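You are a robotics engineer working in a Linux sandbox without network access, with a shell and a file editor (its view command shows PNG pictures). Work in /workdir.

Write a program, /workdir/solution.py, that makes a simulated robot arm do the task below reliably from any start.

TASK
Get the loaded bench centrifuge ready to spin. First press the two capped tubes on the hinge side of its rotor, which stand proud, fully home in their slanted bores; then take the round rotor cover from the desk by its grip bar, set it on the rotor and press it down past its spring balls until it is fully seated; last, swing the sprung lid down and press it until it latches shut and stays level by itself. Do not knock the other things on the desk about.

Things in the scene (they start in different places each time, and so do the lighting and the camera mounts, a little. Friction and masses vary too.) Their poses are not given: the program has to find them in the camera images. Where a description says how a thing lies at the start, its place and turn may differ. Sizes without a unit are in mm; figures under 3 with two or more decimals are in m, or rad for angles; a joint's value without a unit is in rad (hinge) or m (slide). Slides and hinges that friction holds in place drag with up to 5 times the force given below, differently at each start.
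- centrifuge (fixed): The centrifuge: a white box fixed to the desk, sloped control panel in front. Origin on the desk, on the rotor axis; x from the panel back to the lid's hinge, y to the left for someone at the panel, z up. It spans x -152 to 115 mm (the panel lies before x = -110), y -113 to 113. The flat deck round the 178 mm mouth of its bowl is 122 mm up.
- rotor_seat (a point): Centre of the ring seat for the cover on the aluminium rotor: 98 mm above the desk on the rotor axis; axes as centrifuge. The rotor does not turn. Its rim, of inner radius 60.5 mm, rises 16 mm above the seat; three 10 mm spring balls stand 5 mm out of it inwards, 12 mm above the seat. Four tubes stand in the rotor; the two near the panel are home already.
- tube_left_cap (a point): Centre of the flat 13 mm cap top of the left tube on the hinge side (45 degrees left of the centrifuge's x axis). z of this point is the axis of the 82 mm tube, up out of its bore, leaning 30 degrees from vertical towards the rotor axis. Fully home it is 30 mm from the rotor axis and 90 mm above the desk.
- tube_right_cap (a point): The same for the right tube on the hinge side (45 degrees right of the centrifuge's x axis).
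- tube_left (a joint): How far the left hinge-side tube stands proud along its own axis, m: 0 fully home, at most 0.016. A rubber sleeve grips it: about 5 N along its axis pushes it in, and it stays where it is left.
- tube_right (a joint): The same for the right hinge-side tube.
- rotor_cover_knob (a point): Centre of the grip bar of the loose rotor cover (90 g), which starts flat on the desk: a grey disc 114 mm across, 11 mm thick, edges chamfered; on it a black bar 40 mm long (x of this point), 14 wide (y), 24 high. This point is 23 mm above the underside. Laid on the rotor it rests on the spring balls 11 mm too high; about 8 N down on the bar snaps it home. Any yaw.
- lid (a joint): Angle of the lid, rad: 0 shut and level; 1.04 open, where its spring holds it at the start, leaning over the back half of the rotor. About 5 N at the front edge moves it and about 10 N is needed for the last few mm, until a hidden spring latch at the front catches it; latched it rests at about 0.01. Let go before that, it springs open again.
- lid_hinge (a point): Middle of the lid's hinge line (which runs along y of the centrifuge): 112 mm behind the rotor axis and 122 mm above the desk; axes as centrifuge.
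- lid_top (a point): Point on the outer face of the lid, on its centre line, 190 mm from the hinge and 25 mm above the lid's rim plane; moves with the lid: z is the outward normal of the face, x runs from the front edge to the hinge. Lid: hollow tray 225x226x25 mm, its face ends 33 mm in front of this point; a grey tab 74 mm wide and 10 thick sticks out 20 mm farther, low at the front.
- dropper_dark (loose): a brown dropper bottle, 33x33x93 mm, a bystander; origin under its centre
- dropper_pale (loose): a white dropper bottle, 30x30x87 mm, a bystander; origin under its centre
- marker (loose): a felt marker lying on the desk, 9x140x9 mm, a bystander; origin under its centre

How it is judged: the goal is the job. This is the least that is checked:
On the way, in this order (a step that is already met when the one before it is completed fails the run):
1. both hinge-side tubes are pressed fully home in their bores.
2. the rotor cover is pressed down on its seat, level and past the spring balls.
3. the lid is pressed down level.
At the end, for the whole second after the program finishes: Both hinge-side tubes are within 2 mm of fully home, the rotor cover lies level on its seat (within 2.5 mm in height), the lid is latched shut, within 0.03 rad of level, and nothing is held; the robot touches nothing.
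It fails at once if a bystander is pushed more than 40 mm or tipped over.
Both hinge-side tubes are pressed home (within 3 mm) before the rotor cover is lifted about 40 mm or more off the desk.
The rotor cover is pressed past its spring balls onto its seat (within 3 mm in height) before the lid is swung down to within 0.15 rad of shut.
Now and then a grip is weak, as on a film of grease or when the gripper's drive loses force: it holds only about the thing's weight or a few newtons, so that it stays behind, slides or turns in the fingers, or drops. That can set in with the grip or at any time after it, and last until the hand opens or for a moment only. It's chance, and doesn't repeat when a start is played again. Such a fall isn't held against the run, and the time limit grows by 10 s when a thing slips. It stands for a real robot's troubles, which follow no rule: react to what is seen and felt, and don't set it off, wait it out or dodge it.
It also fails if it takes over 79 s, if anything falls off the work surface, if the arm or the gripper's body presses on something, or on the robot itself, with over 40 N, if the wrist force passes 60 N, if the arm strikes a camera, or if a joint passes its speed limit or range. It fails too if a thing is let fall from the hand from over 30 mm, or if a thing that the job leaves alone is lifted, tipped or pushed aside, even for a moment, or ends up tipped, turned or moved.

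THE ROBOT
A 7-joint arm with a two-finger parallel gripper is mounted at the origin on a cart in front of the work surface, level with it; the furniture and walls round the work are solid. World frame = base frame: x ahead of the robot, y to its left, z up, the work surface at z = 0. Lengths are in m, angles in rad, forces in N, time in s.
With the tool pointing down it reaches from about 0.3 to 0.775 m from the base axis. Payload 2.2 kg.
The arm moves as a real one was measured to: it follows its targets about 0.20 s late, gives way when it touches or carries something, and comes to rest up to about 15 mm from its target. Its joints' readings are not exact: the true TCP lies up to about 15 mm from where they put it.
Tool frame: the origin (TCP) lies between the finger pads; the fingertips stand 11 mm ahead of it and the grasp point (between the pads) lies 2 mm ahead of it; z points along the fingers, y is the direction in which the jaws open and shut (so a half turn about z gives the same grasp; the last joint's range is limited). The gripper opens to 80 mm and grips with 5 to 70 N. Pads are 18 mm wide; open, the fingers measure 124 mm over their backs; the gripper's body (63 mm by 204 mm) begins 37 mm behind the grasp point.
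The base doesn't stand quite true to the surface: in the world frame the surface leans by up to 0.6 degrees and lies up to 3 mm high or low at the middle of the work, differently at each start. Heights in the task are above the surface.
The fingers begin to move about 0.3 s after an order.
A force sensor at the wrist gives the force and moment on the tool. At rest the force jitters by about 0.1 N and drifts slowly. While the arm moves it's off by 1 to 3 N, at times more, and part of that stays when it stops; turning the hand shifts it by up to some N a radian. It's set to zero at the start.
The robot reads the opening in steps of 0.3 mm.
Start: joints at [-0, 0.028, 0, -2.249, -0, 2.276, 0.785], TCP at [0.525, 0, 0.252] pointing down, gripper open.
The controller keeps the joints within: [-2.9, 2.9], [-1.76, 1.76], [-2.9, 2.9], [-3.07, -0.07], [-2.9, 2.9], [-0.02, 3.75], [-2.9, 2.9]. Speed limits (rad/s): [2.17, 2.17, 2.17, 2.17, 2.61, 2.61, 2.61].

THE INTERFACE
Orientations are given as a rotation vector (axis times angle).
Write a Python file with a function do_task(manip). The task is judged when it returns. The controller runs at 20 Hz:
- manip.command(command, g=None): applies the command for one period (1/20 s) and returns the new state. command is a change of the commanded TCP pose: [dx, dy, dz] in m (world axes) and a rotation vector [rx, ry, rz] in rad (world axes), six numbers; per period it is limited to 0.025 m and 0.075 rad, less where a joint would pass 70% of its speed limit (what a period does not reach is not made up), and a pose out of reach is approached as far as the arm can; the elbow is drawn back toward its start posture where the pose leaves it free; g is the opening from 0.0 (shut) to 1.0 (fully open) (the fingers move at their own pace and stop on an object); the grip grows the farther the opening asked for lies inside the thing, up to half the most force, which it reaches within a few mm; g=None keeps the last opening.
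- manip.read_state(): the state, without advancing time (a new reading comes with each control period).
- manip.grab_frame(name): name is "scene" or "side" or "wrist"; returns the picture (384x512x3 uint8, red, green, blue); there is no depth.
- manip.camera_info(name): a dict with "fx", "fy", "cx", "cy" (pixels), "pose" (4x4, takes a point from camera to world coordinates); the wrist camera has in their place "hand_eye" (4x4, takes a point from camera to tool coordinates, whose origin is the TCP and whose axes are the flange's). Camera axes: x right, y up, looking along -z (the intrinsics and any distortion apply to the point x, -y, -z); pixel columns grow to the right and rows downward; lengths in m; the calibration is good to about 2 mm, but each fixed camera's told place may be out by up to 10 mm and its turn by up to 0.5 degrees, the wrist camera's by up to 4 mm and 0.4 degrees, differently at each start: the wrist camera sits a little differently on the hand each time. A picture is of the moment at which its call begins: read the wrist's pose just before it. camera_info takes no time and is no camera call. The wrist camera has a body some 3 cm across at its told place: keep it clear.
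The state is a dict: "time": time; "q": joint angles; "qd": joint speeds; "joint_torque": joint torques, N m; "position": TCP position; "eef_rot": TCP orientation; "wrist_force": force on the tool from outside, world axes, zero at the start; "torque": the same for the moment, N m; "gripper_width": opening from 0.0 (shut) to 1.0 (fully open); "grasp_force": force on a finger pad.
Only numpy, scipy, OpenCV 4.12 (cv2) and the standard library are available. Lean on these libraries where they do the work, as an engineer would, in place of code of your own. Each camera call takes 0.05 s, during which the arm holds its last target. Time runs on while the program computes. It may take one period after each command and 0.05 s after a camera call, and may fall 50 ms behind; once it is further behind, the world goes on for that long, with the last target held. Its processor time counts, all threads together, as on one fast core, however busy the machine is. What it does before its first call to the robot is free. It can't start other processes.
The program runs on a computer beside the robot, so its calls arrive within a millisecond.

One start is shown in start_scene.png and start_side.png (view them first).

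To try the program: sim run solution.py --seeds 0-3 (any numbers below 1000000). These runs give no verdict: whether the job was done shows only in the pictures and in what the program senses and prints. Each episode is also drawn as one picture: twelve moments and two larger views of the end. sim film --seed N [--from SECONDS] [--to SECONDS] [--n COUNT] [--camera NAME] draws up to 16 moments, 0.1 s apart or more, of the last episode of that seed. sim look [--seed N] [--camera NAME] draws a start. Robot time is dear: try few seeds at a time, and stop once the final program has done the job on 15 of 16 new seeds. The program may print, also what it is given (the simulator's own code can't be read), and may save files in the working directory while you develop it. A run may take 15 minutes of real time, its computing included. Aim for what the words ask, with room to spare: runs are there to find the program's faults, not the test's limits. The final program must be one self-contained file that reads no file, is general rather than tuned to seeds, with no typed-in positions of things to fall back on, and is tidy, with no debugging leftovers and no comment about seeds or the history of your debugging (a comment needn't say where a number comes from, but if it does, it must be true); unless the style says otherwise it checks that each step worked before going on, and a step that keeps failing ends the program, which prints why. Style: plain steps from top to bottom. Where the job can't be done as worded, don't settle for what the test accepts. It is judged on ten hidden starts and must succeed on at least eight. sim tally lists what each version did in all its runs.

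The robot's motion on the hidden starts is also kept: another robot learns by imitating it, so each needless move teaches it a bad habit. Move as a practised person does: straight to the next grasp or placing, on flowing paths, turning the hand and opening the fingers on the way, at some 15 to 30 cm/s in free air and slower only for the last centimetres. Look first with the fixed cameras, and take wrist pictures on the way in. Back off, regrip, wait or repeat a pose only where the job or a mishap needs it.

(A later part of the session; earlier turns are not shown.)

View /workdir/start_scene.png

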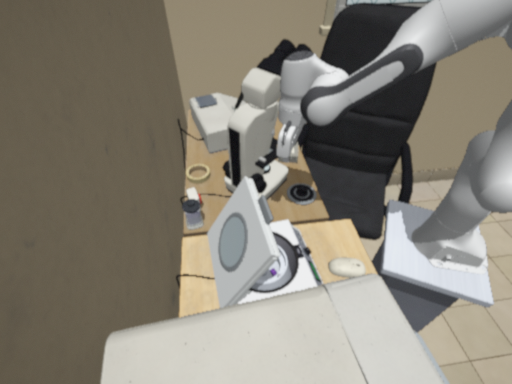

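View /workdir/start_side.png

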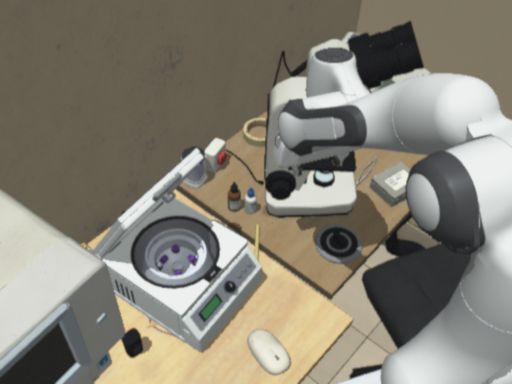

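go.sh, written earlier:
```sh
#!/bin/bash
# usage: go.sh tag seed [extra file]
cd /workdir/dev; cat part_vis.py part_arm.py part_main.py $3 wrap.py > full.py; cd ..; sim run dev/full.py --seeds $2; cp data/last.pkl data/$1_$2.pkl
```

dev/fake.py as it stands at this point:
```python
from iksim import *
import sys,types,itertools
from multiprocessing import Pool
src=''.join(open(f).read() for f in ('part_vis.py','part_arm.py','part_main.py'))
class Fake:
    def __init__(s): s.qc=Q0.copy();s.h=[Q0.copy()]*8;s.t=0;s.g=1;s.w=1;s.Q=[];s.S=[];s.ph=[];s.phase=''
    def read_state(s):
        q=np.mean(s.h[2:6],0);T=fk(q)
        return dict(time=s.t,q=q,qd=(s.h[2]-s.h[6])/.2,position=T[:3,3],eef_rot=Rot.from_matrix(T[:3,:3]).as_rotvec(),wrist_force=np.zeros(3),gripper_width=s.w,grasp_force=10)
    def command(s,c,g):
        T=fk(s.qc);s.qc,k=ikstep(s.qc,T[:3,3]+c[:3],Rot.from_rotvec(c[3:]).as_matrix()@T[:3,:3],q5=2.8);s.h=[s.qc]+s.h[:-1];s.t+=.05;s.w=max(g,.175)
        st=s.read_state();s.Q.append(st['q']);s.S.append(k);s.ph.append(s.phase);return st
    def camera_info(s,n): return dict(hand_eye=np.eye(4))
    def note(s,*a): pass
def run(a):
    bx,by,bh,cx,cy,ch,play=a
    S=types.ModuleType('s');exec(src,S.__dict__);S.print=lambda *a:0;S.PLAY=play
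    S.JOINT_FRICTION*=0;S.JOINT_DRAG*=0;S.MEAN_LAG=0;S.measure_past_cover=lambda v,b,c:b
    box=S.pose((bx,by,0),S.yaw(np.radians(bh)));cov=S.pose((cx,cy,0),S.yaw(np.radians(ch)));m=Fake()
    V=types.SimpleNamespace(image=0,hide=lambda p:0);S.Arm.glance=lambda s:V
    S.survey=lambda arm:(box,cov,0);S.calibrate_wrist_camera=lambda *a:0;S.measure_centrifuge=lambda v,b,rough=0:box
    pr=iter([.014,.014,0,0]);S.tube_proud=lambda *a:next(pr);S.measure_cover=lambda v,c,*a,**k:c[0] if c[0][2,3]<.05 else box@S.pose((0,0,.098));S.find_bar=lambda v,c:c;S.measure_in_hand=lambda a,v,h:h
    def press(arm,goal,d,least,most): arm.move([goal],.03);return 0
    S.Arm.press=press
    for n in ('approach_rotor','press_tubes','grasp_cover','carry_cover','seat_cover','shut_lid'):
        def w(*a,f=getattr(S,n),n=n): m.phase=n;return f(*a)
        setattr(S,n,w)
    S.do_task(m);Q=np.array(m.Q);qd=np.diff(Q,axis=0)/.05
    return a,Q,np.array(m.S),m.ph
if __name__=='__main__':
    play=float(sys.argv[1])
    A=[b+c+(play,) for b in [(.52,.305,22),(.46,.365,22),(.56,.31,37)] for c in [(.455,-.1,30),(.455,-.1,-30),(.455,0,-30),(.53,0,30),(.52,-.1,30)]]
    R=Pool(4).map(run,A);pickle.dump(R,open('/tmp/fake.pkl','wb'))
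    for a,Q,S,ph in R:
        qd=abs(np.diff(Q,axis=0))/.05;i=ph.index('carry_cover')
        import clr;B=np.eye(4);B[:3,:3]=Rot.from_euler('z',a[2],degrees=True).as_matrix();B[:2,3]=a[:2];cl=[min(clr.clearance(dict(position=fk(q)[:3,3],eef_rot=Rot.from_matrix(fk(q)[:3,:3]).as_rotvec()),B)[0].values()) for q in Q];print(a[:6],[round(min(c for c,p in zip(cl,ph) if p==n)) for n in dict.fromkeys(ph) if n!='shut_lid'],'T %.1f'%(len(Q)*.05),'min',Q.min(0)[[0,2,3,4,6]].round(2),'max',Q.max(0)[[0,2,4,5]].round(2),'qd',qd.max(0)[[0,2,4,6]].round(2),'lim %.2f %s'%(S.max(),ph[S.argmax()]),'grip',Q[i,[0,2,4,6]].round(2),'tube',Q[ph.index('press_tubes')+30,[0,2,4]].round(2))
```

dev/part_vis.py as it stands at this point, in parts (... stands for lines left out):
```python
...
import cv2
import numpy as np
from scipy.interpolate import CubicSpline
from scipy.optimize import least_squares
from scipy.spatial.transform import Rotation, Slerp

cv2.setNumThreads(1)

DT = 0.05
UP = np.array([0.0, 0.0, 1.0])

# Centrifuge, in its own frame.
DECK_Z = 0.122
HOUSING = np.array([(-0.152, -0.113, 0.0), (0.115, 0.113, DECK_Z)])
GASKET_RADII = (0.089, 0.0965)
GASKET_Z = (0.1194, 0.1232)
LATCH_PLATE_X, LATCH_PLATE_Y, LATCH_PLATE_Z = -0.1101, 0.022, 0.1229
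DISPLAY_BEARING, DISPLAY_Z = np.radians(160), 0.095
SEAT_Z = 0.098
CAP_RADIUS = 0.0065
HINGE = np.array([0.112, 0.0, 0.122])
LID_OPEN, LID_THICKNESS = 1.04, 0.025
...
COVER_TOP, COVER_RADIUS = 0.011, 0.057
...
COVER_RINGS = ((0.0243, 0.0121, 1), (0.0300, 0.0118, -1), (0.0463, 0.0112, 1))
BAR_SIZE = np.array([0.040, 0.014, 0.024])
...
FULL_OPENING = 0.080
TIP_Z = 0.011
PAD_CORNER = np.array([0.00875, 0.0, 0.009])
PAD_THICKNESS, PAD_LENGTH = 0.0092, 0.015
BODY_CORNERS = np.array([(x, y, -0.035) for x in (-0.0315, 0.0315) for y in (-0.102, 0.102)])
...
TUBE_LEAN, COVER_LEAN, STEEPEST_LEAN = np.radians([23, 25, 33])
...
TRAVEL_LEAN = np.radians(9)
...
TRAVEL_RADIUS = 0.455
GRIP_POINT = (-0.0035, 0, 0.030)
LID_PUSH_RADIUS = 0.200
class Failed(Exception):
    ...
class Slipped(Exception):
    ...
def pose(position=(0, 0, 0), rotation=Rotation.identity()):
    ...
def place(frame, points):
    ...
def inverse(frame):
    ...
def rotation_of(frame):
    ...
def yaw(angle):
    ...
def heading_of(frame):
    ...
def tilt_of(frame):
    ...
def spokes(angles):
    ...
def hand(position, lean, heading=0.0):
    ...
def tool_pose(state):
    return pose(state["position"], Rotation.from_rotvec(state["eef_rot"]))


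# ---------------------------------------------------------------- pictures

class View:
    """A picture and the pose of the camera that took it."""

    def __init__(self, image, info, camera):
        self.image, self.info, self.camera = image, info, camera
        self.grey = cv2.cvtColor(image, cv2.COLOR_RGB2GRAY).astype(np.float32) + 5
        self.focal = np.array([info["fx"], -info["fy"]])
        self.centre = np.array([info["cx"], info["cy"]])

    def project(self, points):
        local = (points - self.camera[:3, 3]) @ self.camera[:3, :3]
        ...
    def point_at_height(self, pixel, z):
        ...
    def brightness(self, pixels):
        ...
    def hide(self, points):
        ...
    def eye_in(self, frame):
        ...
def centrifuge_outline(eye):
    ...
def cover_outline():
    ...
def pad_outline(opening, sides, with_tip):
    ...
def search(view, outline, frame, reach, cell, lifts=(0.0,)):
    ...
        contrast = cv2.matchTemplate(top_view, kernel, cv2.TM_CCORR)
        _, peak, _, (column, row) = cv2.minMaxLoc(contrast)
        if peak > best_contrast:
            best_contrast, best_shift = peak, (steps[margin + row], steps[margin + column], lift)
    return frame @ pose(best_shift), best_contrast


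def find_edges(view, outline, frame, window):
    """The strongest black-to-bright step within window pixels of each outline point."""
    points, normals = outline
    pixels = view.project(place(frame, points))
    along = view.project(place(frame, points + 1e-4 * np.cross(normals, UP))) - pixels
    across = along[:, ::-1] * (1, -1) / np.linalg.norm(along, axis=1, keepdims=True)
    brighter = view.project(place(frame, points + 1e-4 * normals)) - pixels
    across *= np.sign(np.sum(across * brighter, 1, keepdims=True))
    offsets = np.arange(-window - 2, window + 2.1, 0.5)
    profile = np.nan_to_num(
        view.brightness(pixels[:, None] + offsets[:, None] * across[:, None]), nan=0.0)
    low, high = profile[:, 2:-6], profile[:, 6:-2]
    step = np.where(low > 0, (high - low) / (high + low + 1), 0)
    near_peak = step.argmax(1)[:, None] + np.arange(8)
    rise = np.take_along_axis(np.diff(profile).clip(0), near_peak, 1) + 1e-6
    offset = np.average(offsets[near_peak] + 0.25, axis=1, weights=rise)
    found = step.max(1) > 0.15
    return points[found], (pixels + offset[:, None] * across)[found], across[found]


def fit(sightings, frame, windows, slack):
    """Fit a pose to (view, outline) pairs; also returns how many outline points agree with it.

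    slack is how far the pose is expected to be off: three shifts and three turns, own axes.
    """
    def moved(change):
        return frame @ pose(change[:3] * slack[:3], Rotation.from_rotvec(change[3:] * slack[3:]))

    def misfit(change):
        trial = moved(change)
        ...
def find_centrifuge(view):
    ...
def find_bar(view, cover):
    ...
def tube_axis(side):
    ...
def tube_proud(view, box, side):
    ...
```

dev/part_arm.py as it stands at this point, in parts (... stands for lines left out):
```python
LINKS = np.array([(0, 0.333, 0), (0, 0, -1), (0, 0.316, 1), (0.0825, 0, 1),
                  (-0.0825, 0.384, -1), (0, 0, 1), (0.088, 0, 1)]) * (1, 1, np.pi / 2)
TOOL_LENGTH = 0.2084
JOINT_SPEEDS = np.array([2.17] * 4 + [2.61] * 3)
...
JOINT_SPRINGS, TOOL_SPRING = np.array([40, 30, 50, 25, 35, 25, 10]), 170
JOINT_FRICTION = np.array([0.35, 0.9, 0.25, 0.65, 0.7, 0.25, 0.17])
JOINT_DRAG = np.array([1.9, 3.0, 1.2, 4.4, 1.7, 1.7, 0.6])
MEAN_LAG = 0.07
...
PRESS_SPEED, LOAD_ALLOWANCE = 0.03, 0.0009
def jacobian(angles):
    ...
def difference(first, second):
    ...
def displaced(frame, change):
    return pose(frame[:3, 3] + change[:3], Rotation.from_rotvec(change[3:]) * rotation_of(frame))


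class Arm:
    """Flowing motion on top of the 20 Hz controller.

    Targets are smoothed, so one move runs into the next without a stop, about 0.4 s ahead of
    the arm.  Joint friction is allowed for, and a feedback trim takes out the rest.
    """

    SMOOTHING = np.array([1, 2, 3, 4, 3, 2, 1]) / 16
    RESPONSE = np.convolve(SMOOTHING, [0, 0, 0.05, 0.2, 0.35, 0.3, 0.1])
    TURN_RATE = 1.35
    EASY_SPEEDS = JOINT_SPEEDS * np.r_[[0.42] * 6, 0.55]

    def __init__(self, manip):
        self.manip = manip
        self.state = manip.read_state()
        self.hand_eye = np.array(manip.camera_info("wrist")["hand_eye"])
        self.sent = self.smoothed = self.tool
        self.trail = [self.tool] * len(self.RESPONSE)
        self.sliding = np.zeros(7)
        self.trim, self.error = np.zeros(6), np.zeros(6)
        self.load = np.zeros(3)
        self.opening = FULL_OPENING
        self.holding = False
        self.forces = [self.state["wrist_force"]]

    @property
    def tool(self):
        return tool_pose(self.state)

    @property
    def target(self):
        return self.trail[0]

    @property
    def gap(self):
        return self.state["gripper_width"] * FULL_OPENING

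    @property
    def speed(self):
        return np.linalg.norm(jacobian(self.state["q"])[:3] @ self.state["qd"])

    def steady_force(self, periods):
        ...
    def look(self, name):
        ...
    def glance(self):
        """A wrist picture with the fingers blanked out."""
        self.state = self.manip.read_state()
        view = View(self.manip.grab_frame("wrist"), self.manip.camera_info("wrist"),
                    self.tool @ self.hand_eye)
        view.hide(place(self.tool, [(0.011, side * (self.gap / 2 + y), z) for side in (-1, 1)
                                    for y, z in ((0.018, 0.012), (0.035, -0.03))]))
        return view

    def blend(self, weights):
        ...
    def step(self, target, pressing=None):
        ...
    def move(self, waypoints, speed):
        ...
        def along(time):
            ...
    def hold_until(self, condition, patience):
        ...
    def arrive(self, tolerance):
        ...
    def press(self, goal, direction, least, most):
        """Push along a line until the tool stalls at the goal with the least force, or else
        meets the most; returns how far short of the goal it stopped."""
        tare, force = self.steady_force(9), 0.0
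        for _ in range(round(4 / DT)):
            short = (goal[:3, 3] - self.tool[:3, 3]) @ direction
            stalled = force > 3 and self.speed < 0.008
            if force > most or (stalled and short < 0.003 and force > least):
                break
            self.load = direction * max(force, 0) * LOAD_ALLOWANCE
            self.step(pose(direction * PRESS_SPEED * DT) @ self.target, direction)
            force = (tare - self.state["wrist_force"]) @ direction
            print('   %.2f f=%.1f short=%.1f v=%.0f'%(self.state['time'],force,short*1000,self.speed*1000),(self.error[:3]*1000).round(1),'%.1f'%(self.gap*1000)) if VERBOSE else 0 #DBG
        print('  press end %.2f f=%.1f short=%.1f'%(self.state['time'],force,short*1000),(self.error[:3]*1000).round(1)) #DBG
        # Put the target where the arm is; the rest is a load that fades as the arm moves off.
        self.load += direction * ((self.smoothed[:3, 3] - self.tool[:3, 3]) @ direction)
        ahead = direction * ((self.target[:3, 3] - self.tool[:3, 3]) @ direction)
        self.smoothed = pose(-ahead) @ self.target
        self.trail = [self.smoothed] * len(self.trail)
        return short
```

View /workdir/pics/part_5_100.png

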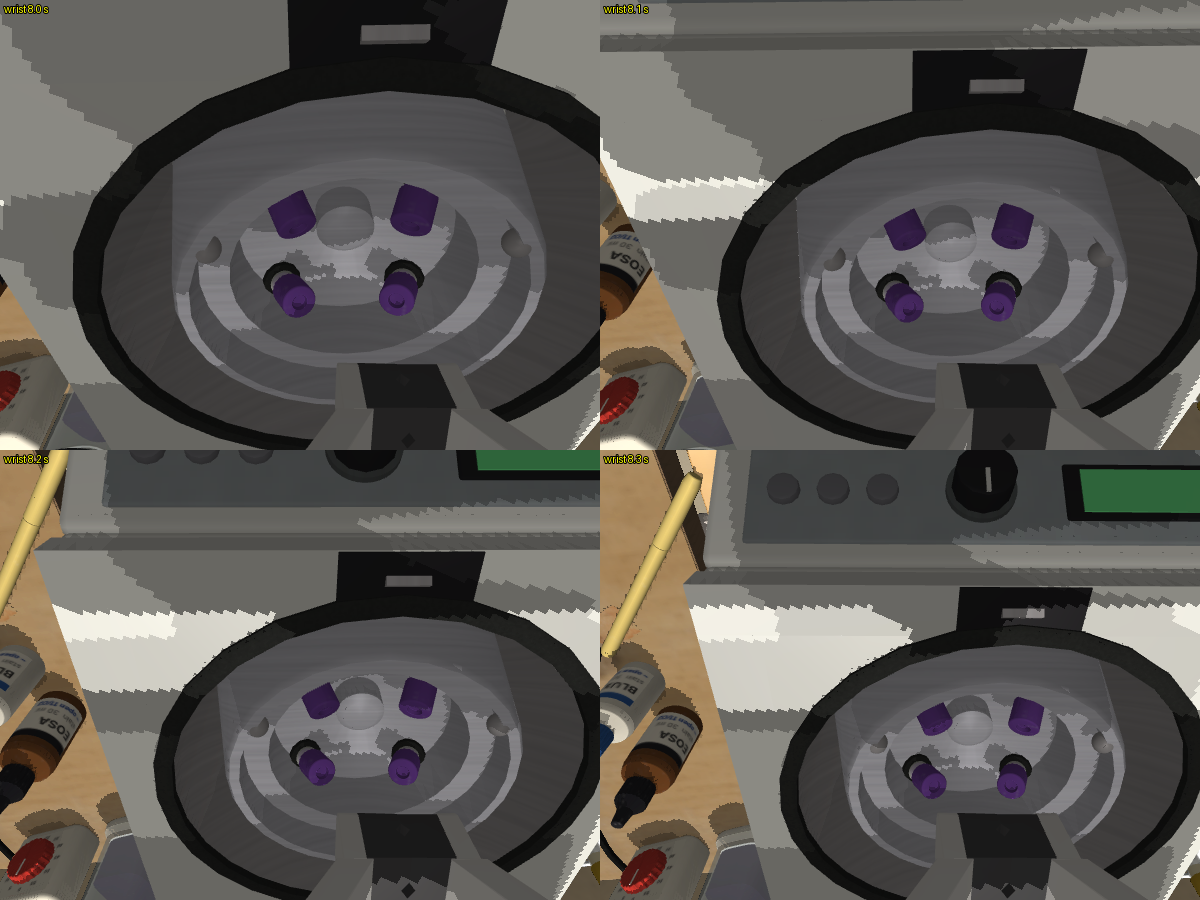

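```bash
cd /workdir/dev && cat > stop_tubes.py <<'E'

def fit_cover(arm, box, cover):
    raise Failed("dev stop after tubes")
E
./go.sh t 100 stop_tubes.py
```

```text
seed 100: ran (9.55 s, 0.05 s of it while the program computed)
  peaks (forces smoothed over 0.04 s; joint_speed as a share of its limit): {'wrist_N': 29.52, 'joint_speed': 0.46}
  printed:
    cover [511.6 -36.1   2.8] [ 0.01 -1.02 -0.99] 175
    he [2.8 0.6 1.7] 48
    box [544.9 303.3   4.6] [23.03 -1.25 -0.84] 48 eye [-211.  -25.  266.]
    box [541.5 304.5   4.6] [22.33 -1.03  0.82] 79 eye [-140.  -22.  235.]
    proud {-1: 11.2, 1: 12.6} 3.75
      press end 5.30 f=23.6 short=1.7 [0.8 0.5 0.3]
      press end 7.10 f=21.1 short=0.9 [ 1.2 -1.5 -0.6]
    box [539.3 302.5   6. ] [22.21 -1.1   0.44] 72 eye [-141.  -25.  236.]
    proud {-1: -2.9, 1: -0.9} 8.1
    Tubes home: left -0.9 mm, right -2.9 mm.
    Stopped: dev stop after tubes
seed 100 drawn, picture: /workdir/pics/film_30_100.png
1 run
```

```bash
cd /workdir/dev && cat > ov.py <<'E'
import pickle,sys,numpy as np,cv2
sys.path.insert(0,'/workdir')
import importlib.util
src=''.join(open('/workdir/dev/'+f).read() for f in ('part_vis.py','part_arm.py','part_main.py'))
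S=type(sys)('S'); exec(src,S.__dict__)
class M:
    def __init__(s,p): s.p=p
    def read_state(s): return s.p['state']
    def grab_frame(s,n): return s.p['img']
    def camera_info(s,n): return s.p['info']
def views(f):
    D=pickle.load(open(f'/workdir/data/{f}.pkl','rb'))
    side=[p for p in D['pics'] if p['name']=='side'][0]
    box=S.find_centrifuge(S.View(side['img'],side['info'],np.array(side['info']['pose'])))
    W=[p for p in D['pics'] if p['name']=='wrist']
    a=S.Arm(M(W[1])); S.calibrate_wrist_camera(a,W[0]['img'],W[1]['img']); he=a.hand_eye
    V=[]
    for p in W[1:]:
        a=S.Arm(M(p)); a.hand_eye=he; v=a.glance(); v.t=p['state']['time']; V.append(v)
    return box,V
def draw(v,box,k=2):
    im=cv2.resize(np.clip(255*(v.image[...,::-1]/255.)**0.7,0,255).astype(np.uint8),None,fx=k,fy=k,interpolation=cv2.INTER_CUBIC)
    o=S.centrifuge_outline(v.eye_in(box))
    for p in v.project(S.place(box,o[0])): cv2.circle(im,tuple(((p+.5)*k-.5).round().astype(int)),2,(0,0,255),-1)
    for p in S.find_edges(v,o,box,5)[1]: cv2.circle(im,tuple(((p+.5)*k-.5).round().astype(int)),1,(0,255,0),-1)
    return im
if __name__=='__main__':
    box,V=views(sys.argv[1]); ims=[]
    for i,v in enumerate(V[:3]):
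        box=S.measure_centrifuge(v,box,rough=i==0); ims.append(draw(v,box))
    cv2.imwrite('/workdir/pics/ov.png',np.vstack([np.hstack(ims[:2]),np.hstack([ims[2],ims[2]*0])]))
E
python3 ov.py t_100
```

View /workdir/pics/ov.png

```text
he [2.8 0.6 1.7] 48
box [545.  303.5   4.6] [23.03 -1.28 -0.79] 48 eye [-211.  -25.  266.]
box [541.5 304.4   4.6] [22.33 -1.03  0.82] 79 eye [-140.  -22.  235.]
box [539.3 302.5   6. ] [22.21 -1.1   0.44] 72 eye [-141.  -25.  236.]
```

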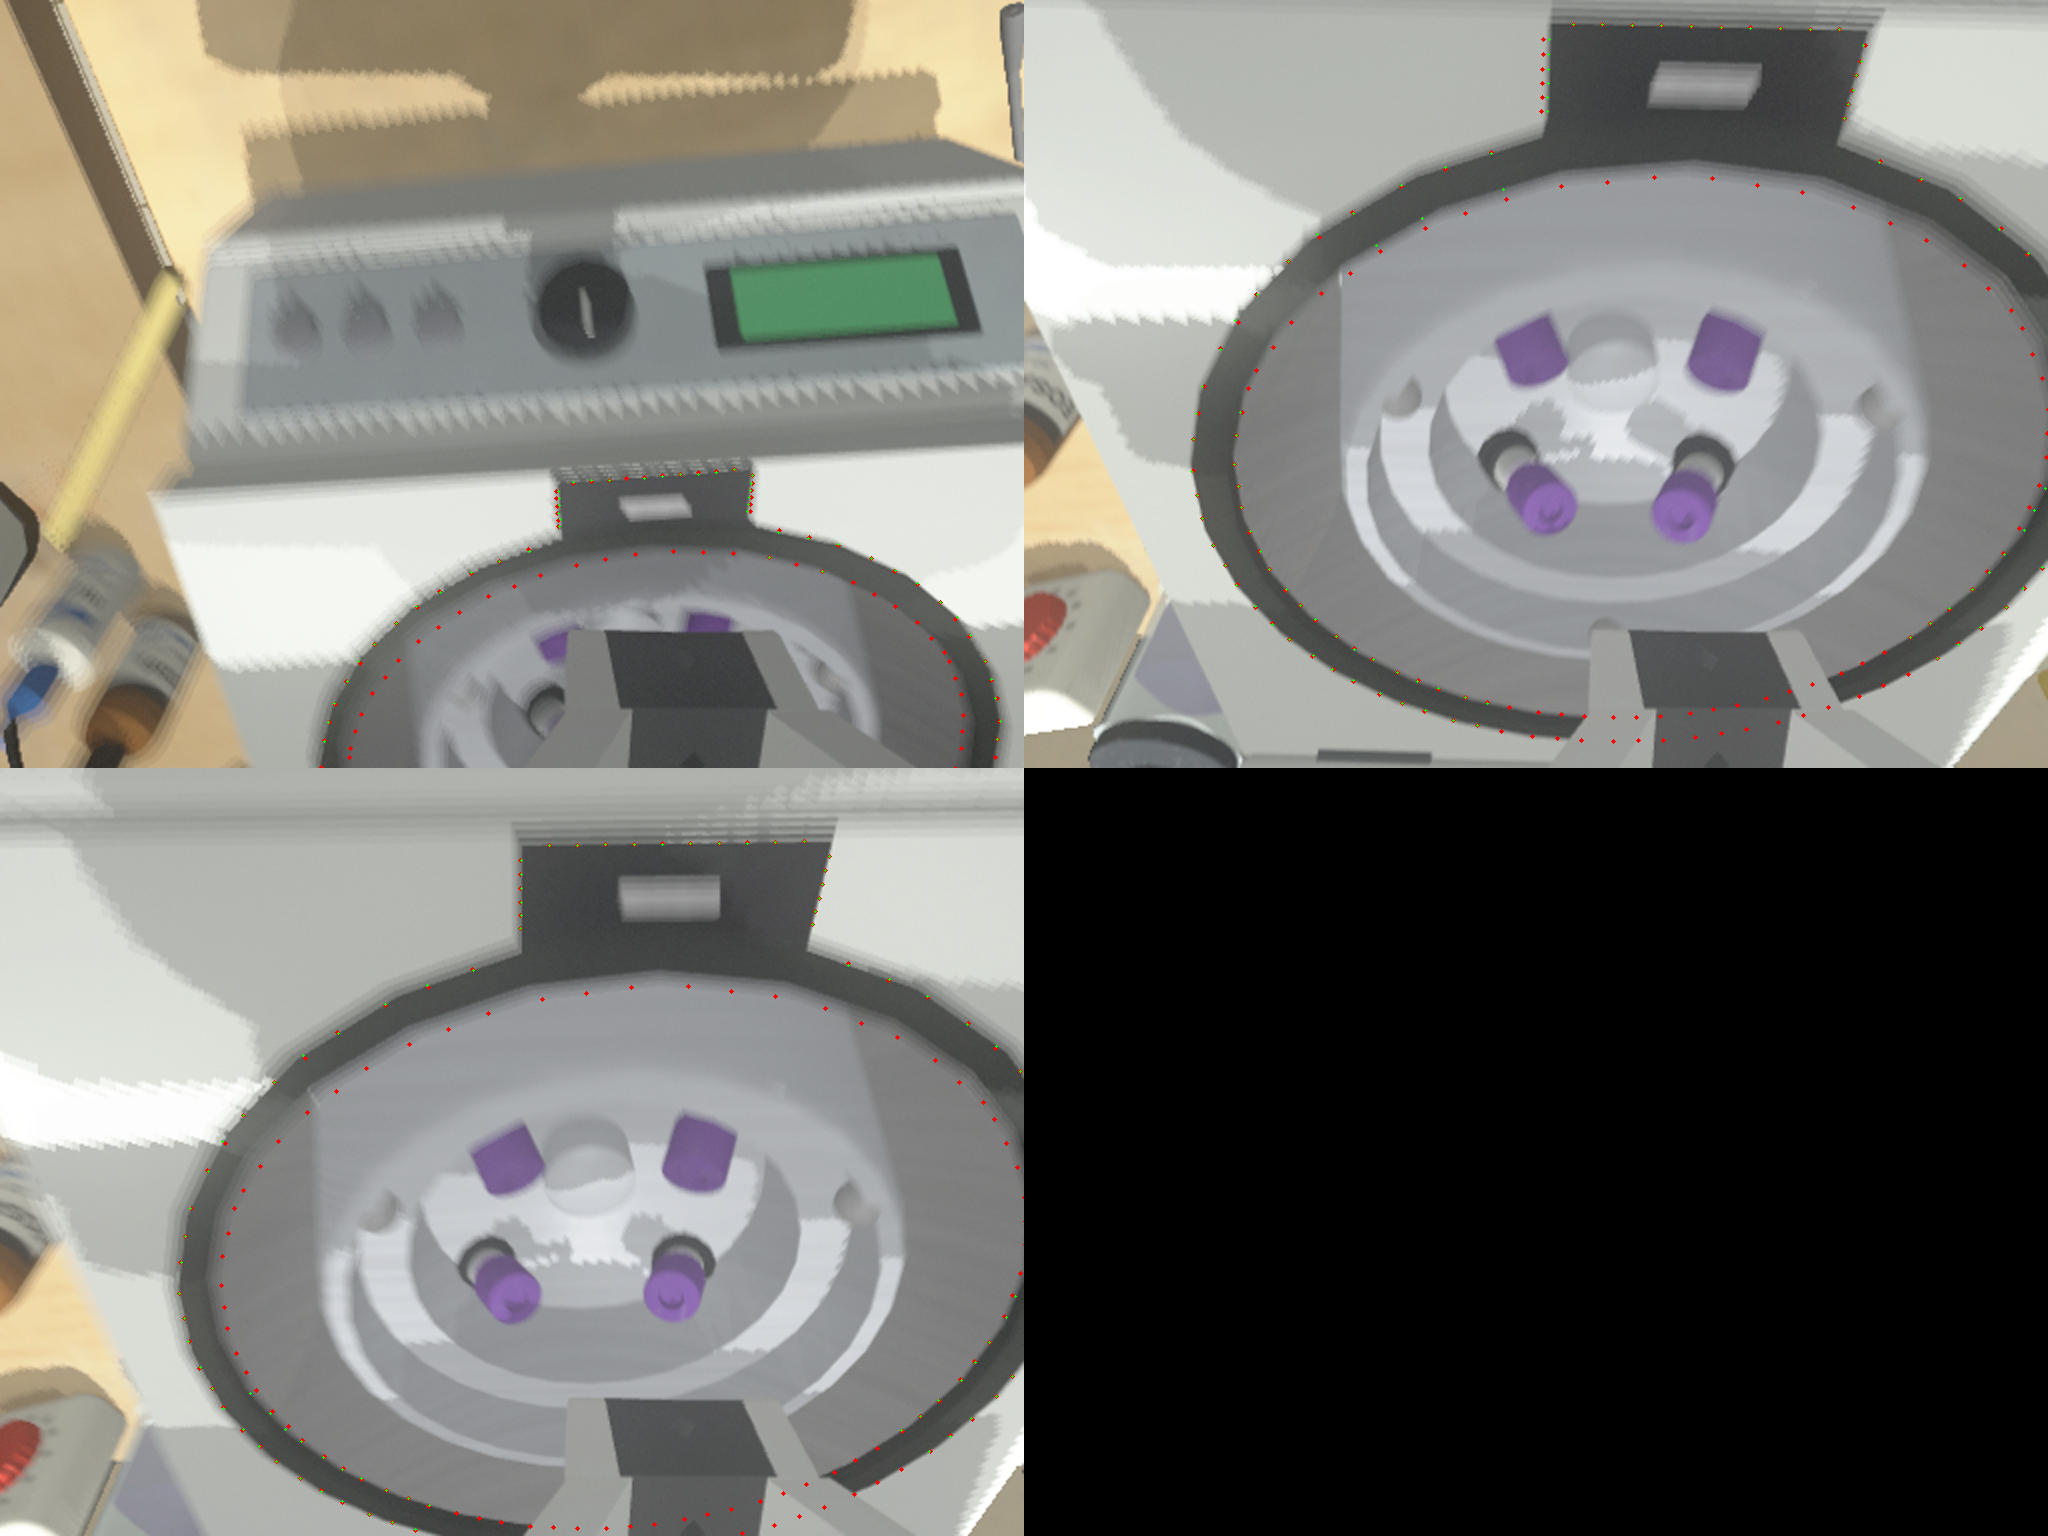

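```bash
cd /workdir/dev && cat > blur.py <<'E'
from ov import *
import matplotlib; matplotlib.use('Agg'); import matplotlib.pyplot as plt, io, contextlib
runs=['t_100','d_1','e_2','sE_3','sB_4','sF_5','sD_6','d_10']
fig,ax=plt.subplots(len(runs),3,figsize=(18,2.2*len(runs)))
for r,f in enumerate(runs):
  with contextlib.redirect_stdout(io.StringIO()):
    box,V=views(f)
    D=pickle.load(open(f'/workdir/data/{f}.pkl','rb')); W=[p for p in D['pics'] if p['name']=='wrist'][1:]
    for i,v in enumerate(V[:3]):
        box=S.measure_centrifuge(v,box,rough=i==0)
        st=W[i]['state']; tw=S.jacobian(st['q'])@st['qd']; tool=S.tool_pose(st)
        v2=S.View(v.image,v.info,S.displaced(tool,tw*0.01)@S.inverse(tool)@v.camera)
        for ang,rad in ((0,None),(200,0.089),(200,0.0965)):
            if rad is None: P=np.array([S.LATCH_PLATE_X,0.014,S.LATCH_PLATE_Z])
            else: P=rad*S.spokes(np.radians(np.array(ang*1.)))+[0,0,.123]
            P=S.place(box,P); px=v.project(P); fl=(v2.project(P)-px)/0.01
            o=np.arange(-22,22.1,0.5); pr=np.mean([v.brightness((px+o[:,None]*[0,1]+[dx,0])[None])[0] for dx in (-1,0,1)],0)
            if rad!=0.0965: ax[r,i].plot(o,pr,label='flow y %.0f px/s'%fl[1])
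        ax[r,i].legend(fontsize=8); ax[r,i].set_title(f'{f} {v.t:.2f}',fontsize=8); ax[r,i].grid()
plt.tight_layout(); plt.savefig('/workdir/pics/blur.png',dpi=80)
E
python3 blur.py
```

View /workdir/pics/blur.png

```text
Traceback (most recent call last):
  File "/workdir/dev/blur.py", line 2, in <module>
    import matplotlib; matplotlib.use('Agg'); import matplotlib.pyplot as plt, io, contextlib
    ^^^^^^^^^^^^^^^^^
ModuleNotFoundError: No module named 'matplotlib'
```

```text
The path /workdir/pics/blur.png does not exist. Please provide a valid path.
```

```bash
cd /workdir/dev && cat > blur.py <<'E'
from ov import *
import io, contextlib
runs=['t_100','d_1','e_2','sE_3','sB_4','sF_5','sD_6','d_10']
im=np.full((170*len(runs),1350,3),255,np.uint8)
for r,f in enumerate(runs):
  with contextlib.redirect_stdout(io.StringIO()):
    box,V=views(f)
    D=pickle.load(open(f'/workdir/data/{f}.pkl','rb')); W=[p for p in D['pics'] if p['name']=='wrist'][1:]
    for i,v in enumerate(V[:3]):
        box=S.measure_centrifuge(v,box,rough=i==0)
        st=W[i]['state']; tw=S.jacobian(st['q'])@st['qd']; tool=S.tool_pose(st)
        v2=S.View(v.image,v.info,S.displaced(tool,tw*0.01)@S.inverse(tool)@v.camera)
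        x0,y0=450*i,170*r
        for k in range(-20,21,5): cv2.line(im,(x0+225+k*10,y0+15),(x0+225+k*10,y0+165),(220,220,220) if k else (120,120,120),1)
        for n,(ang,rad) in enumerate(((0,None),(200,0.089))):
            if rad is None: P=np.array([S.LATCH_PLATE_X,0.014,S.LATCH_PLATE_Z])
            else: P=rad*S.spokes(np.radians(np.array(ang*1.)))+[0,0,.123]
            P=S.place(box,P); px=v.project(P); fl=(v2.project(P)-px)/0.01
            o=np.arange(-22,22.1,0.5); pr=np.nan_to_num(np.mean([v.brightness((px+o[:,None]*[0,1]+[dx,0])[None])[0] for dx in (-1,0,1)],0))
            c=[(0,0,200),(200,0,0)][n]
            cv2.polylines(im,[np.c_[x0+225+o*10,y0+165-pr*.6].astype(np.int32)],False,c,1,cv2.LINE_AA)
            cv2.putText(im,f'{f} {v.t:.1f} flow {fl[1]:.0f}',(x0+5+n*220,y0+12),0,.45,c,1,cv2.LINE_AA)
cv2.imwrite('/workdir/pics/blur.png',im)
E
python3 blur.py
```

View /workdir/pics/blur.png

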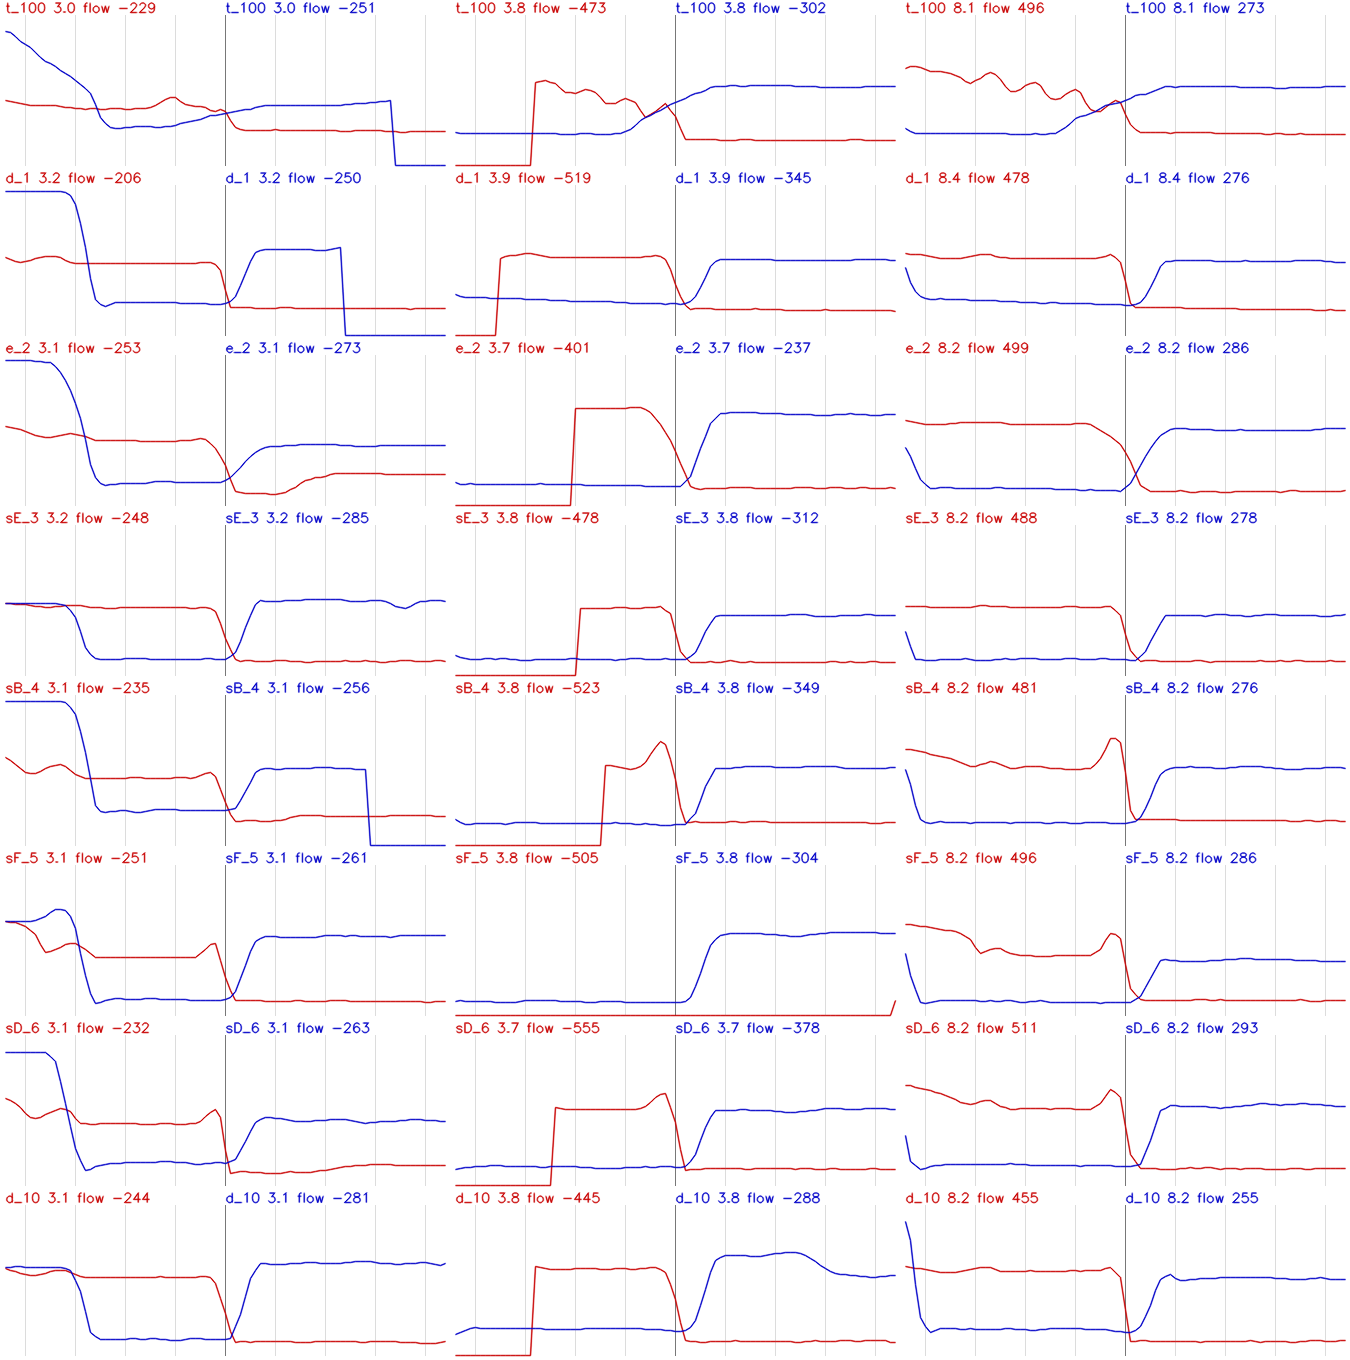

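```bash
cd /workdir/dev && cp part_vis.py part_vis_old.txt && cp part_arm.py part_arm_old.txt && python3 - <<'E'
v=open('part_vis.py').read()
v=v.replace('''    """A picture and the pose of the camera that took it."""

    def __init__(self, image, info, camera):
        self.image, self.info, self.camera = image, info, camera
''','''    """A picture, the pose of the camera that took it, and how far that may have moved meanwhile."""

    def __init__(self, image, info, camera, drift=np.eye(4)):
        self.image, self.info, self.camera, self.drift = image, info, camera, drift
''')
a=v.index('def find_edges'); b=v.index('def fit(')
v=v[:a]+'''def find_edges(view, outline, frame, window):
    """The strongest black-to-bright step within window pixels of each outline point."""
    def profile(offsets):
        return np.nan_to_num(view.brightness(pixels[:, None] + offsets[..., None] * across[:, None]))

    points, normals = outline
    pixels = view.project(place(frame, points))
    along = view.project(place(frame, points + 1e-4 * np.cross(normals, UP))) - pixels
    across = along[:, ::-1] * (1, -1) / np.linalg.norm(along, axis=1, keepdims=True)
    brighter = view.project(place(frame, points + 1e-4 * normals)) - pixels
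    across *= np.sign(np.sum(across * brighter, 1, keepdims=True))
    # A moving camera smears a step into a ramp; the edge is at its middle in linear light.
    smear = view.project(place(view.drift @ frame, points)) - pixels
    span = np.hypot(1, np.sum(smear * across, 1, keepdims=True) / 2)
    offsets = np.arange(-window, window + 0.1, 0.5)
    low, high = profile(offsets - span), profile(offsets + span)
    step = np.where(low > 0, (high - low) / (high + low + 1), 0)
    ramp = offsets[step.argmax(1), None] + (span + 1) * np.linspace(-1, 1, 13)
    rise = np.diff(profile(ramp) ** GAMMA).clip(0) + 1e-6
    offset = np.average((ramp[:, 1:] + ramp[:, :-1]) / 2, axis=1, weights=rise)
    found = step.max(1) > 0.15
    return points[found], (pixels + offset[:, None] * across)[found], across[found]


'''+v[b:]
v=v.replace('''UP = np.array([0.0, 0.0, 1.0])
''','''UP = np.array([0.0, 0.0, 1.0])
LONGEST_EXPOSURE, GAMMA = 0.033, 2.2
''')
open('part_vis.py','w').write(v)
a=open('part_arm.py').read()
a=a.replace('''        view = View(self.manip.grab_frame("wrist"), self.manip.camera_info("wrist"),
                    self.tool @ self.hand_eye)
''','''        later = displaced(self.tool, self.velocity * LONGEST_EXPOSURE)
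        view = View(self.manip.grab_frame("wrist"), self.manip.camera_info("wrist"),
                    self.tool @ self.hand_eye, later @ inverse(self.tool))
''')
a=a.replace('''    def speed(self):
        return np.linalg.norm(jacobian(self.state["q"])[:3] @ self.state["qd"])
''','''    def velocity(self):
        return jacobian(self.state["q"]) @ self.state["qd"]
''')
a=a.replace("self.speed < 0.008","np.linalg.norm(self.velocity[:3]) < 0.008").replace("self.speed*1000","np.linalg.norm(self.velocity[:3])*1000")
open('part_arm.py','w').write(a)
E
cat > bt.py <<'E'
import pickle,sys,io,contextlib,numpy as np,cv2
def load(vis,arm):
    S=type(sys)('S'); exec(''.join(open('/workdir/dev/'+f).read() for f in (vis,arm,'part_main.py')),S.__dict__); return S
N=load('part_vis.py','part_arm.py'); O=load('part_vis_old.txt','part_arm_old.txt')
class M:
    def __init__(s,p): s.p=p
    def read_state(s): return s.p['state']
    def grab_frame(s,n): return s.p['img']
    def camera_info(s,n): return s.p['info']
def blur(p,T,z):
    if T==0: return p
    st=p['state']; tool=N.tool_pose(st); he=np.array(p['info']['hand_eye']); tw=N.jacobian(st['q'])@st['qd']
    v=N.View(p['img'],p['info'],tool@he); px=np.array([[50,50],[460,50],[460,330],[50,330]],float)
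    P=np.array([v.point_at_height(q,z) for q in px]); lin=(p['img']/255.)**2.2; acc=0
    for t in np.linspace(-T/2,T/2,5):
        v2=N.View(p['img'],p['info'],N.displaced(tool,tw*t)@he)
        acc=acc+cv2.warpPerspective(lin,cv2.getPerspectiveTransform(px.astype('f'),v2.project(P).astype('f')),(512,384),borderMode=cv2.BORDER_REPLICATE)/5
    return dict(p,img=(255*acc**(1/2.2)).round().astype(np.uint8))
def run(S,f,T):
    D=pickle.load(open(f'/workdir/data/{f}.pkl','rb')); out=[]; buf=io.StringIO()
    with contextlib.redirect_stdout(buf):
        side=[p for p in D['pics'] if p['name']=='side'][0]
        box=S.find_centrifuge(S.View(side['img'],side['info'],np.array(side['info']['pose'])))
        W=[p for p in D['pics'] if p['name']=='wrist']
        a0=S.Arm(M(W[0])); cover=S.find_cover(a0,a0.glance(),a0.tool[:3,3],0.02)
        a=S.Arm(M(W[1])); S.calibrate_wrist_camera(a,W[0]['img'],W[1]['img']); he=a.hand_eye
        def arm(i,z):
            a=S.Arm(M(blur(W[i],T,z))); a.hand_eye=he; return a
        sup=lambda k: int([l for l in buf.getvalue().split('\n') if l.startswith(k)][-1].split(' eye')[0].split()[-1])
        for i in (1,2,3):
            v=arm(i,0.12).glance(); box=S.measure_centrifuge(v,box,rough=i==1)
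            out.append((f'box{i}',box,sup('box'),[S.tube_proud(arm(i,0.095).glance(),box,s)*1000 for s in (-1,1)] if i>1 else []))
        if len(W)>7:
          for i in (4,5):
            v=arm(i,0.012).glance(); c=S.measure_cover(v,S.maybe_tilted(cover),0.04,0.016,enough=80)
            if c is None: out.append((f'cov{i}',cover,0,[999])); continue
            cover=S.find_bar(v,c); out.append((f'cov{i}',cover,sup('cover'),[np.degrees(S.heading_of(cover))]))
          if len(W)>8:
            i=len(W)-2; v=arm(i,0.115).glance(); box=S.measure_centrifuge(v,box); out.append(('boxS',box,sup('box'),[]))
            c=S.measure_cover(v,S.maybe_tilted(box@S.pose((0,0,S.SEAT_Z+.008))),0.04,0.016)
            if c is None: out.append(('covS',cover,0,[999,999]))
            else: r=S.inverse(box)@c; out.append(('covS',c,sup('cover'),[(r[2,3]-S.SEAT_Z)*1000,np.degrees(S.tilt_of(r))]))
    return out
if __name__=='__main__':
  np.set_printoptions(precision=1,suppress=True,floatmode='fixed',sign=' ')
  for f in sys.argv[1:]:
    R=[run(O,f,0),run(N,f,0)]+([] if '100' in f else [run(O,f,.033),run(N,f,.033)])
    print(f)
    for rows in zip(*R):
        print(' ',rows[0][0],(rows[0][1][:3,3]*1000),' | '.join('%s %3d %s'%((r[1][:3,3]-rows[0][1][:3,3])*1000 if r is not rows[0] else '',r[2],np.array(r[3])) for r in rows))
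E
python3 bt.py t_100 e_2 sE_3 sB_4 sF_5 sD_6 d_1 d_10
```

```text
t_100
  box1 [ 545.0  303.5    4.6]   48 [] | [-3.4 -0.4  2.2]  71 []
  box2 [ 541.5  304.4    4.6]   79 [ 11.2  12.6] | [-0.8 -0.5  0.3] 103 [ 11.5  14.1]
  box3 [ 539.3  302.5    6.0]   72 [-2.9 -0.9] | [-2.1 -1.6  0.9] 101 [-1.2  0.5]
e_2
  box1 [ 490.7  350.4    6.4]   88 [] | [ 2.7  0.9  2.1]  85 [] | [ 4.8 -0.2 -2.3]  52 [] | [ 3.1  1.5  1.3]  87 []
  box2 [ 488.4  352.4    5.5]   99 [ 12.3  11.4] | [ 1.3  0.7  2.6]  97 [ 12.3  11.9] | [ 4.3 -1.6 -3.5]  76 [ 15.9   9.6] | [ 2.6  1.5  2.2]  94 [ 12.2   9.5]
  box3 [ 487.3  351.2    6.5]  104 [-0.2  0.0] | [ 1.8  0.8  2.4] 103 [-0.1  0.4] | [ 3.0  1.8 -1.2]  71 [-2.8 -2.9] | [ 2.1  1.1  2.3] 105 [-1.0 -0.5]
  cov4 [466.0 -67.0  -0.3]  169 [ 0.0] | [ 2.7 -0.1  2.0] 169 [ 0.0] | [ 0.2 -0.1 -0.8] 159 [ 0.0] | [ 2.8 -0.1  1.9] 169 [ 0.0]
  cov5 [464.9 -67.2   0.8]  168 [ 0.0] | [ 2.5 -0.0  2.3] 168 [ 0.0] | [ 0.1  0.0 -0.2] 169 [ 0.0] | [ 2.5 -0.0  2.2] 169 [ 0.0]
  boxS [ 488.0  351.9    6.6]  105 [] | [ 1.4  0.9  2.4]  98 [] | [ 3.1  0.4 -2.1]  73 [] | [ 2.2  1.0  2.2]  96 []
  covS [ 485.9  349.3  104.1]  160 [-0.4  0.5] | [ 2.0  1.1  2.4] 150 [-0.4  0.9] | [ 3.2  1.1 -3.1] 130 [-1.5  1.3] | [ 2.7  1.4  1.9] 151 [-0.7  0.9]
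sE_3
  box1 [ 518.9  315.9    3.8]   83 [] | [-0.2 -0.5  0.1]  80 [] | [ 3.7  0.3 -2.6]  51 [] | [-0.3  0.3 -0.8]  77 []
  box2 [ 516.3  318.2    3.0]  105 [ 10.7   8.9] | [-0.3 -0.2  0.2] 103 [ 10.6   9.1] | [ 2.6  1.6 -0.6]  68 [ 9.7  3.3] | [ 0.4  0.4 -0.2]  94 [ 10.1   6.4]
  box3 [ 516.4  317.7    3.1]  105 [-0.0  0.2] | [-0.3 -0.3  0.2] 100 [ 0.0  0.5] | [ 2.4  2.3 -1.0]  69 [-2.9 -2.2] | [-0.0  0.0  0.1] 102 [-0.9 -0.0]
  cov4 [468.4 -27.8  -1.8]  169 [-9.0] | [ 0.0  0.0  0.2] 167 [-9.0] | [ 4.3 -0.2 -8.4] 103 [-11.9] | [ 0.9 -0.1 -1.5] 166 [-9.0]
  cov5 [467.5 -27.6  -1.0]  164 [-9.0] | [ 0.0 -0.0  0.2] 163 [-9.0] | [ 0.4  0.1 -0.5] 163 [-8.9] | [ 0.1  0.0  0.1] 164 [-9.0]
sB_4
  box1 [ 523.0  304.6    9.8]   75 [] | [-0.1 -0.2  0.5]  72 [] | [ 3.6 -0.2 -2.9]  43 [] | [-0.7  0.4 -2.0]  71 []
  box2 [ 520.9  306.8    8.5]  105 [ 10.6  12.1] | [-0.3 -0.2  0.2] 101 [ 10.7  12.2] | [ 2.3  1.0 -0.6]  58 [ 9.5  8.8] | [ 0.2  0.2 -0.1]  97 [ 10.1  10.9]
  box3 [ 521.3  306.1    8.6]  111 [ 0.2  0.6] | [-0.2 -0.2  0.1] 104 [ 0.3  0.7] | [ 2.9  2.0 -1.2]  70 [-2.0 -2.0] | [ 0.1  0.1  0.1] 110 [ 0.2  0.2]
  cov4 [ 522.4    3.4    6.9]  152 [ 18.0] | [-0.1  0.0  0.4] 150 [ 18.0] | [  9.8   0.6 -12.2]  93 [ 6.2] | [ 1.1  0.1 -1.4] 146 [ 9.0]
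  cov5 [ 521.4    3.6    7.5]  144 [-30.0] | [ 0.0  0.0  0.2] 136 [-30.0] | [ 0.9 -0.0 -0.9] 138 [-35.9] | [ 0.1 -0.0  0.1] 142 [-27.0]
  boxS [ 521.7  306.3    8.7]  106 [] | [-0.3 -0.2  0.2] 103 [] | [ 3.2  0.6 -2.0]  75 [] | [ 0.3  0.1 -0.1] 102 []
  covS [ 520.0  305.3  106.1]  153 [-0.6  0.8] | [ 0.1  0.0  0.1] 152 [-0.7  1.2] | [ 2.5  0.8 -2.6] 139 [-1.2  1.4] | [ 0.3  0.1 -0.2] 154 [-0.7  0.9]
sF_5
  box1 [ 498.3  350.1    7.2]   84 [] | [-0.4 -0.3  0.2]  79 [] | [ 2.2 -0.6 -2.9]  47 [] | [-0.4 -0.4 -1.2]  75 []
  box2 [ 494.9  352.3    6.4]   82 [ 10.4   8.0] | [-0.0  0.0  0.0]  78 [ 10.7   7.9] | [ 3.2 -2.3 -3.2]  57 [ 13.6   8.7] | [ 0.2  0.1 -0.1]  76 [ 10.5   8.2]
  box3 [ 495.8  351.6    6.5]  105 [ 0.3 -0.9] | [-0.3 -0.2  0.1] 102 [ 0.4 -0.6] | [ 2.6  2.2 -1.2]  69 [-1.9 -4.1] | [ 0.0  0.2  0.0] 100 [ 0.4 -2.1]
  cov4 [465.1 -86.8  -0.5]  169 [ 12.0] | [ 0.0 -0.0  0.3] 166 [ 6.0] | [ 1.2 -0.4 -2.5] 154 [ 9.0] | [ 0.2 -0.1 -0.1] 169 [ 9.0]
  cov5 [464.0 -86.9   0.4]  168 [ 3.0] | [ 0.1 -0.0  0.1] 166 [ 3.0] | [ 0.1  0.0 -0.2] 167 [ 3.0] | [ 0.1  0.0  0.1] 165 [ 3.0]
  boxS [ 496.0  351.7    6.4]  105 [] | [-0.4 -0.3  0.0] 102 [] | [ 2.1  1.6 -1.1]  61 [] | [ 0.1  0.2 -0.1] 103 []
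  covS [ 494.5  349.5  103.7]  143 [-0.7  0.7] | [ 0.0  0.0  0.3] 140 [-0.5  1.3] | [ 0.6  0.4 -0.7] 143 [-0.3  0.4] | [ 0.1  0.1  0.1] 142 [-0.5  1.0]
sD_6
  box1 [ 480.3  344.9   10.2]   72 [] | [ 0.4  1.2  1.9]  66 [] | [ 2.9 -3.2 -6.5]  49 [] | [-1.6 -1.8 -2.3]  71 []
  box2 [ 477.3  346.5    8.9]   98 [ 11.8  14.3] | [-0.2 -0.0  0.2]  93 [ 12.0  14.1] | [ 4.3 -5.4 -5.2]  53 [ 16.4  16.1] | [ 0.2  0.5 -0.0]  87 [ 10.8  11.2]
  box3 [ 477.6  346.3    9.1]  103 [-0.0  0.3] | [-0.3 -0.3  0.1]  98 [ 0.2  0.5] | [ 2.7 -1.4 -2.1]  61 [-0.1  0.3] | [-0.0 -0.0  0.1] 103 [-0.6 -0.2]
  cov4 [514.3 -41.5   5.4]  168 [-24.0] | [-0.2  0.0  0.6] 166 [-24.0] | [ 10.9  -0.1 -14.6] 102 [-12.2] | [ 1.6  0.0 -2.1] 153 [-18.0]
  cov5 [513.3 -41.5   6.5]  152 [-24.0] | [ 0.0  0.0  0.2] 146 [-24.0] | [ 1.7 -0.3 -1.7] 140 [-24.1] | [ 0.3 -0.0 -0.1] 151 [-24.0]
  boxS [ 477.9  346.7    9.0]  108 [] | [-0.5 -0.4  0.1] 105 [] | [ 2.5  1.0 -1.7]  65 [] | [-0.0 -0.1  0.0] 105 []
  covS [ 476.7  345.1  106.4]  154 [-0.6  0.6] | [-0.0 -0.0  0.1] 154 [-0.6  1.0] | [ 1.3  0.7 -1.3] 146 [-0.2  0.9] | [ 0.1  0.1 -0.0] 154 [-0.6  0.8]
d_1
  box1 [ 475.8  340.1    7.7]   77 [] | [ 0.6 -1.4  0.4]  71 [] | [ 3.5  0.6 -6.7]  43 [] | [-0.1  2.0 -1.2]  72 []
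  box2 [ 472.7  341.9    6.3]  116 [ 10.8  10.2] | [ 0.0 -0.1  0.0] 111 [ 10.8  10.2] | [ 2.9 -1.3 -2.6]  62 [ 12.3   8.9] | [ 0.3  0.3 -0.1] 114 [ 10.2   8.3]
  box3 [ 473.0  341.5    6.3]  114 [-0.1  0.5] | [ 0.1  0.0 -0.0] 106 [ 0.0  0.3] | [ 2.3  2.4 -1.2]  71 [-3.0 -2.0] | [ 0.1  0.1 -0.0] 107 [-0.9 -0.2]
  cov4 [529.6 -17.4   3.7]  153 [ 18.0] | [-0.3 -0.0  0.6] 142 [ 18.0] | [ 16.4  -0.2 -20.2]  83 [ 7.2] | [ 2.7 -0.2 -3.6] 107 [ 6.0]
  cov5 [528.3 -17.1   4.6]  144 [-36.0] | [ 0.1  0.0  0.2] 132 [ 30.0] | [ 0.7 -0.0 -0.7] 146 [ 28.1] | [ 0.2  0.0  0.0] 141 [-27.0]
  boxS [ 473.6  341.7    6.4]  103 [] | [-0.1 -0.0 -0.0] 101 [] | [ 1.9  1.1 -2.0]  74 [] | [ 0.2  0.2 -0.1] 100 []
  covS [ 472.1  340.4  104.0]  156 [-0.4  0.6] | [-0.1 -0.1  0.1] 154 [-0.3  0.6] | [ 1.1  0.7 -1.3] 143 [ 0.3  1.0] | [ 0.2  0.2 -0.1] 155 [-0.5  0.7]
d_10
  box1 [ 561.8  289.5    8.8]   83 [] | [-0.3 -0.3  0.4]  79 [] | [ 4.0 -0.5 -4.3]  48 [] | [ 0.7  0.3 -1.0]  75 []
  box2 [ 559.0  291.4    7.7]  115 [  9.0  11.4] | [-0.2 -0.1  0.1] 110 [  9.0  11.6] | [ 3.2  0.7 -0.8]  63 [ 9.0  6.9] | [ 0.5  0.3 -0.1] 106 [  8.7  10.1]
  box3 [ 559.7  290.7    7.9]  115 [ 0.0 -0.7] | [-0.1 -0.0  0.1] 113 [ 0.1 -0.5] | [ 3.0  2.2 -1.3]  76 [-2.5 -3.2] | [ 0.1  0.1  0.0] 116 [-0.3 -1.2]
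  cov4 [510.5 -99.9   4.3]  161 [ 21.0] | [-0.1  0.1  0.4] 160 [ 21.0] | [ 13.6  -2.5 -17.9]  87 [ 9.3] | [ 2.3 -0.5 -3.0] 123 [ 12.0]
  cov5 [509.9 -99.4   4.8]  153 [ 21.0] | [-0.0  0.0  0.2] 150 [ 21.0] | [ 1.0 -0.0 -0.9] 153 [ 21.1] | [ 0.2  0.0 -0.1] 153 [ 21.0]
  boxS [ 560.2  290.8    8.0]  107 [] | [-0.4 -0.3  0.0] 105 [] | [ 2.8  0.9 -1.9]  75 [] | [ 0.1  0.0 -0.0] 106 []
  covS [ 558.8  290.0  105.3]  156 [-0.7  0.5] | [-0.1 -0.1  0.3] 153 [-0.4  0.8] | [ 1.7  0.6 -1.7] 146 [-0.5  0.7] | [ 0.2  0.0 -0.1] 155 [-0.7  0.6]
```

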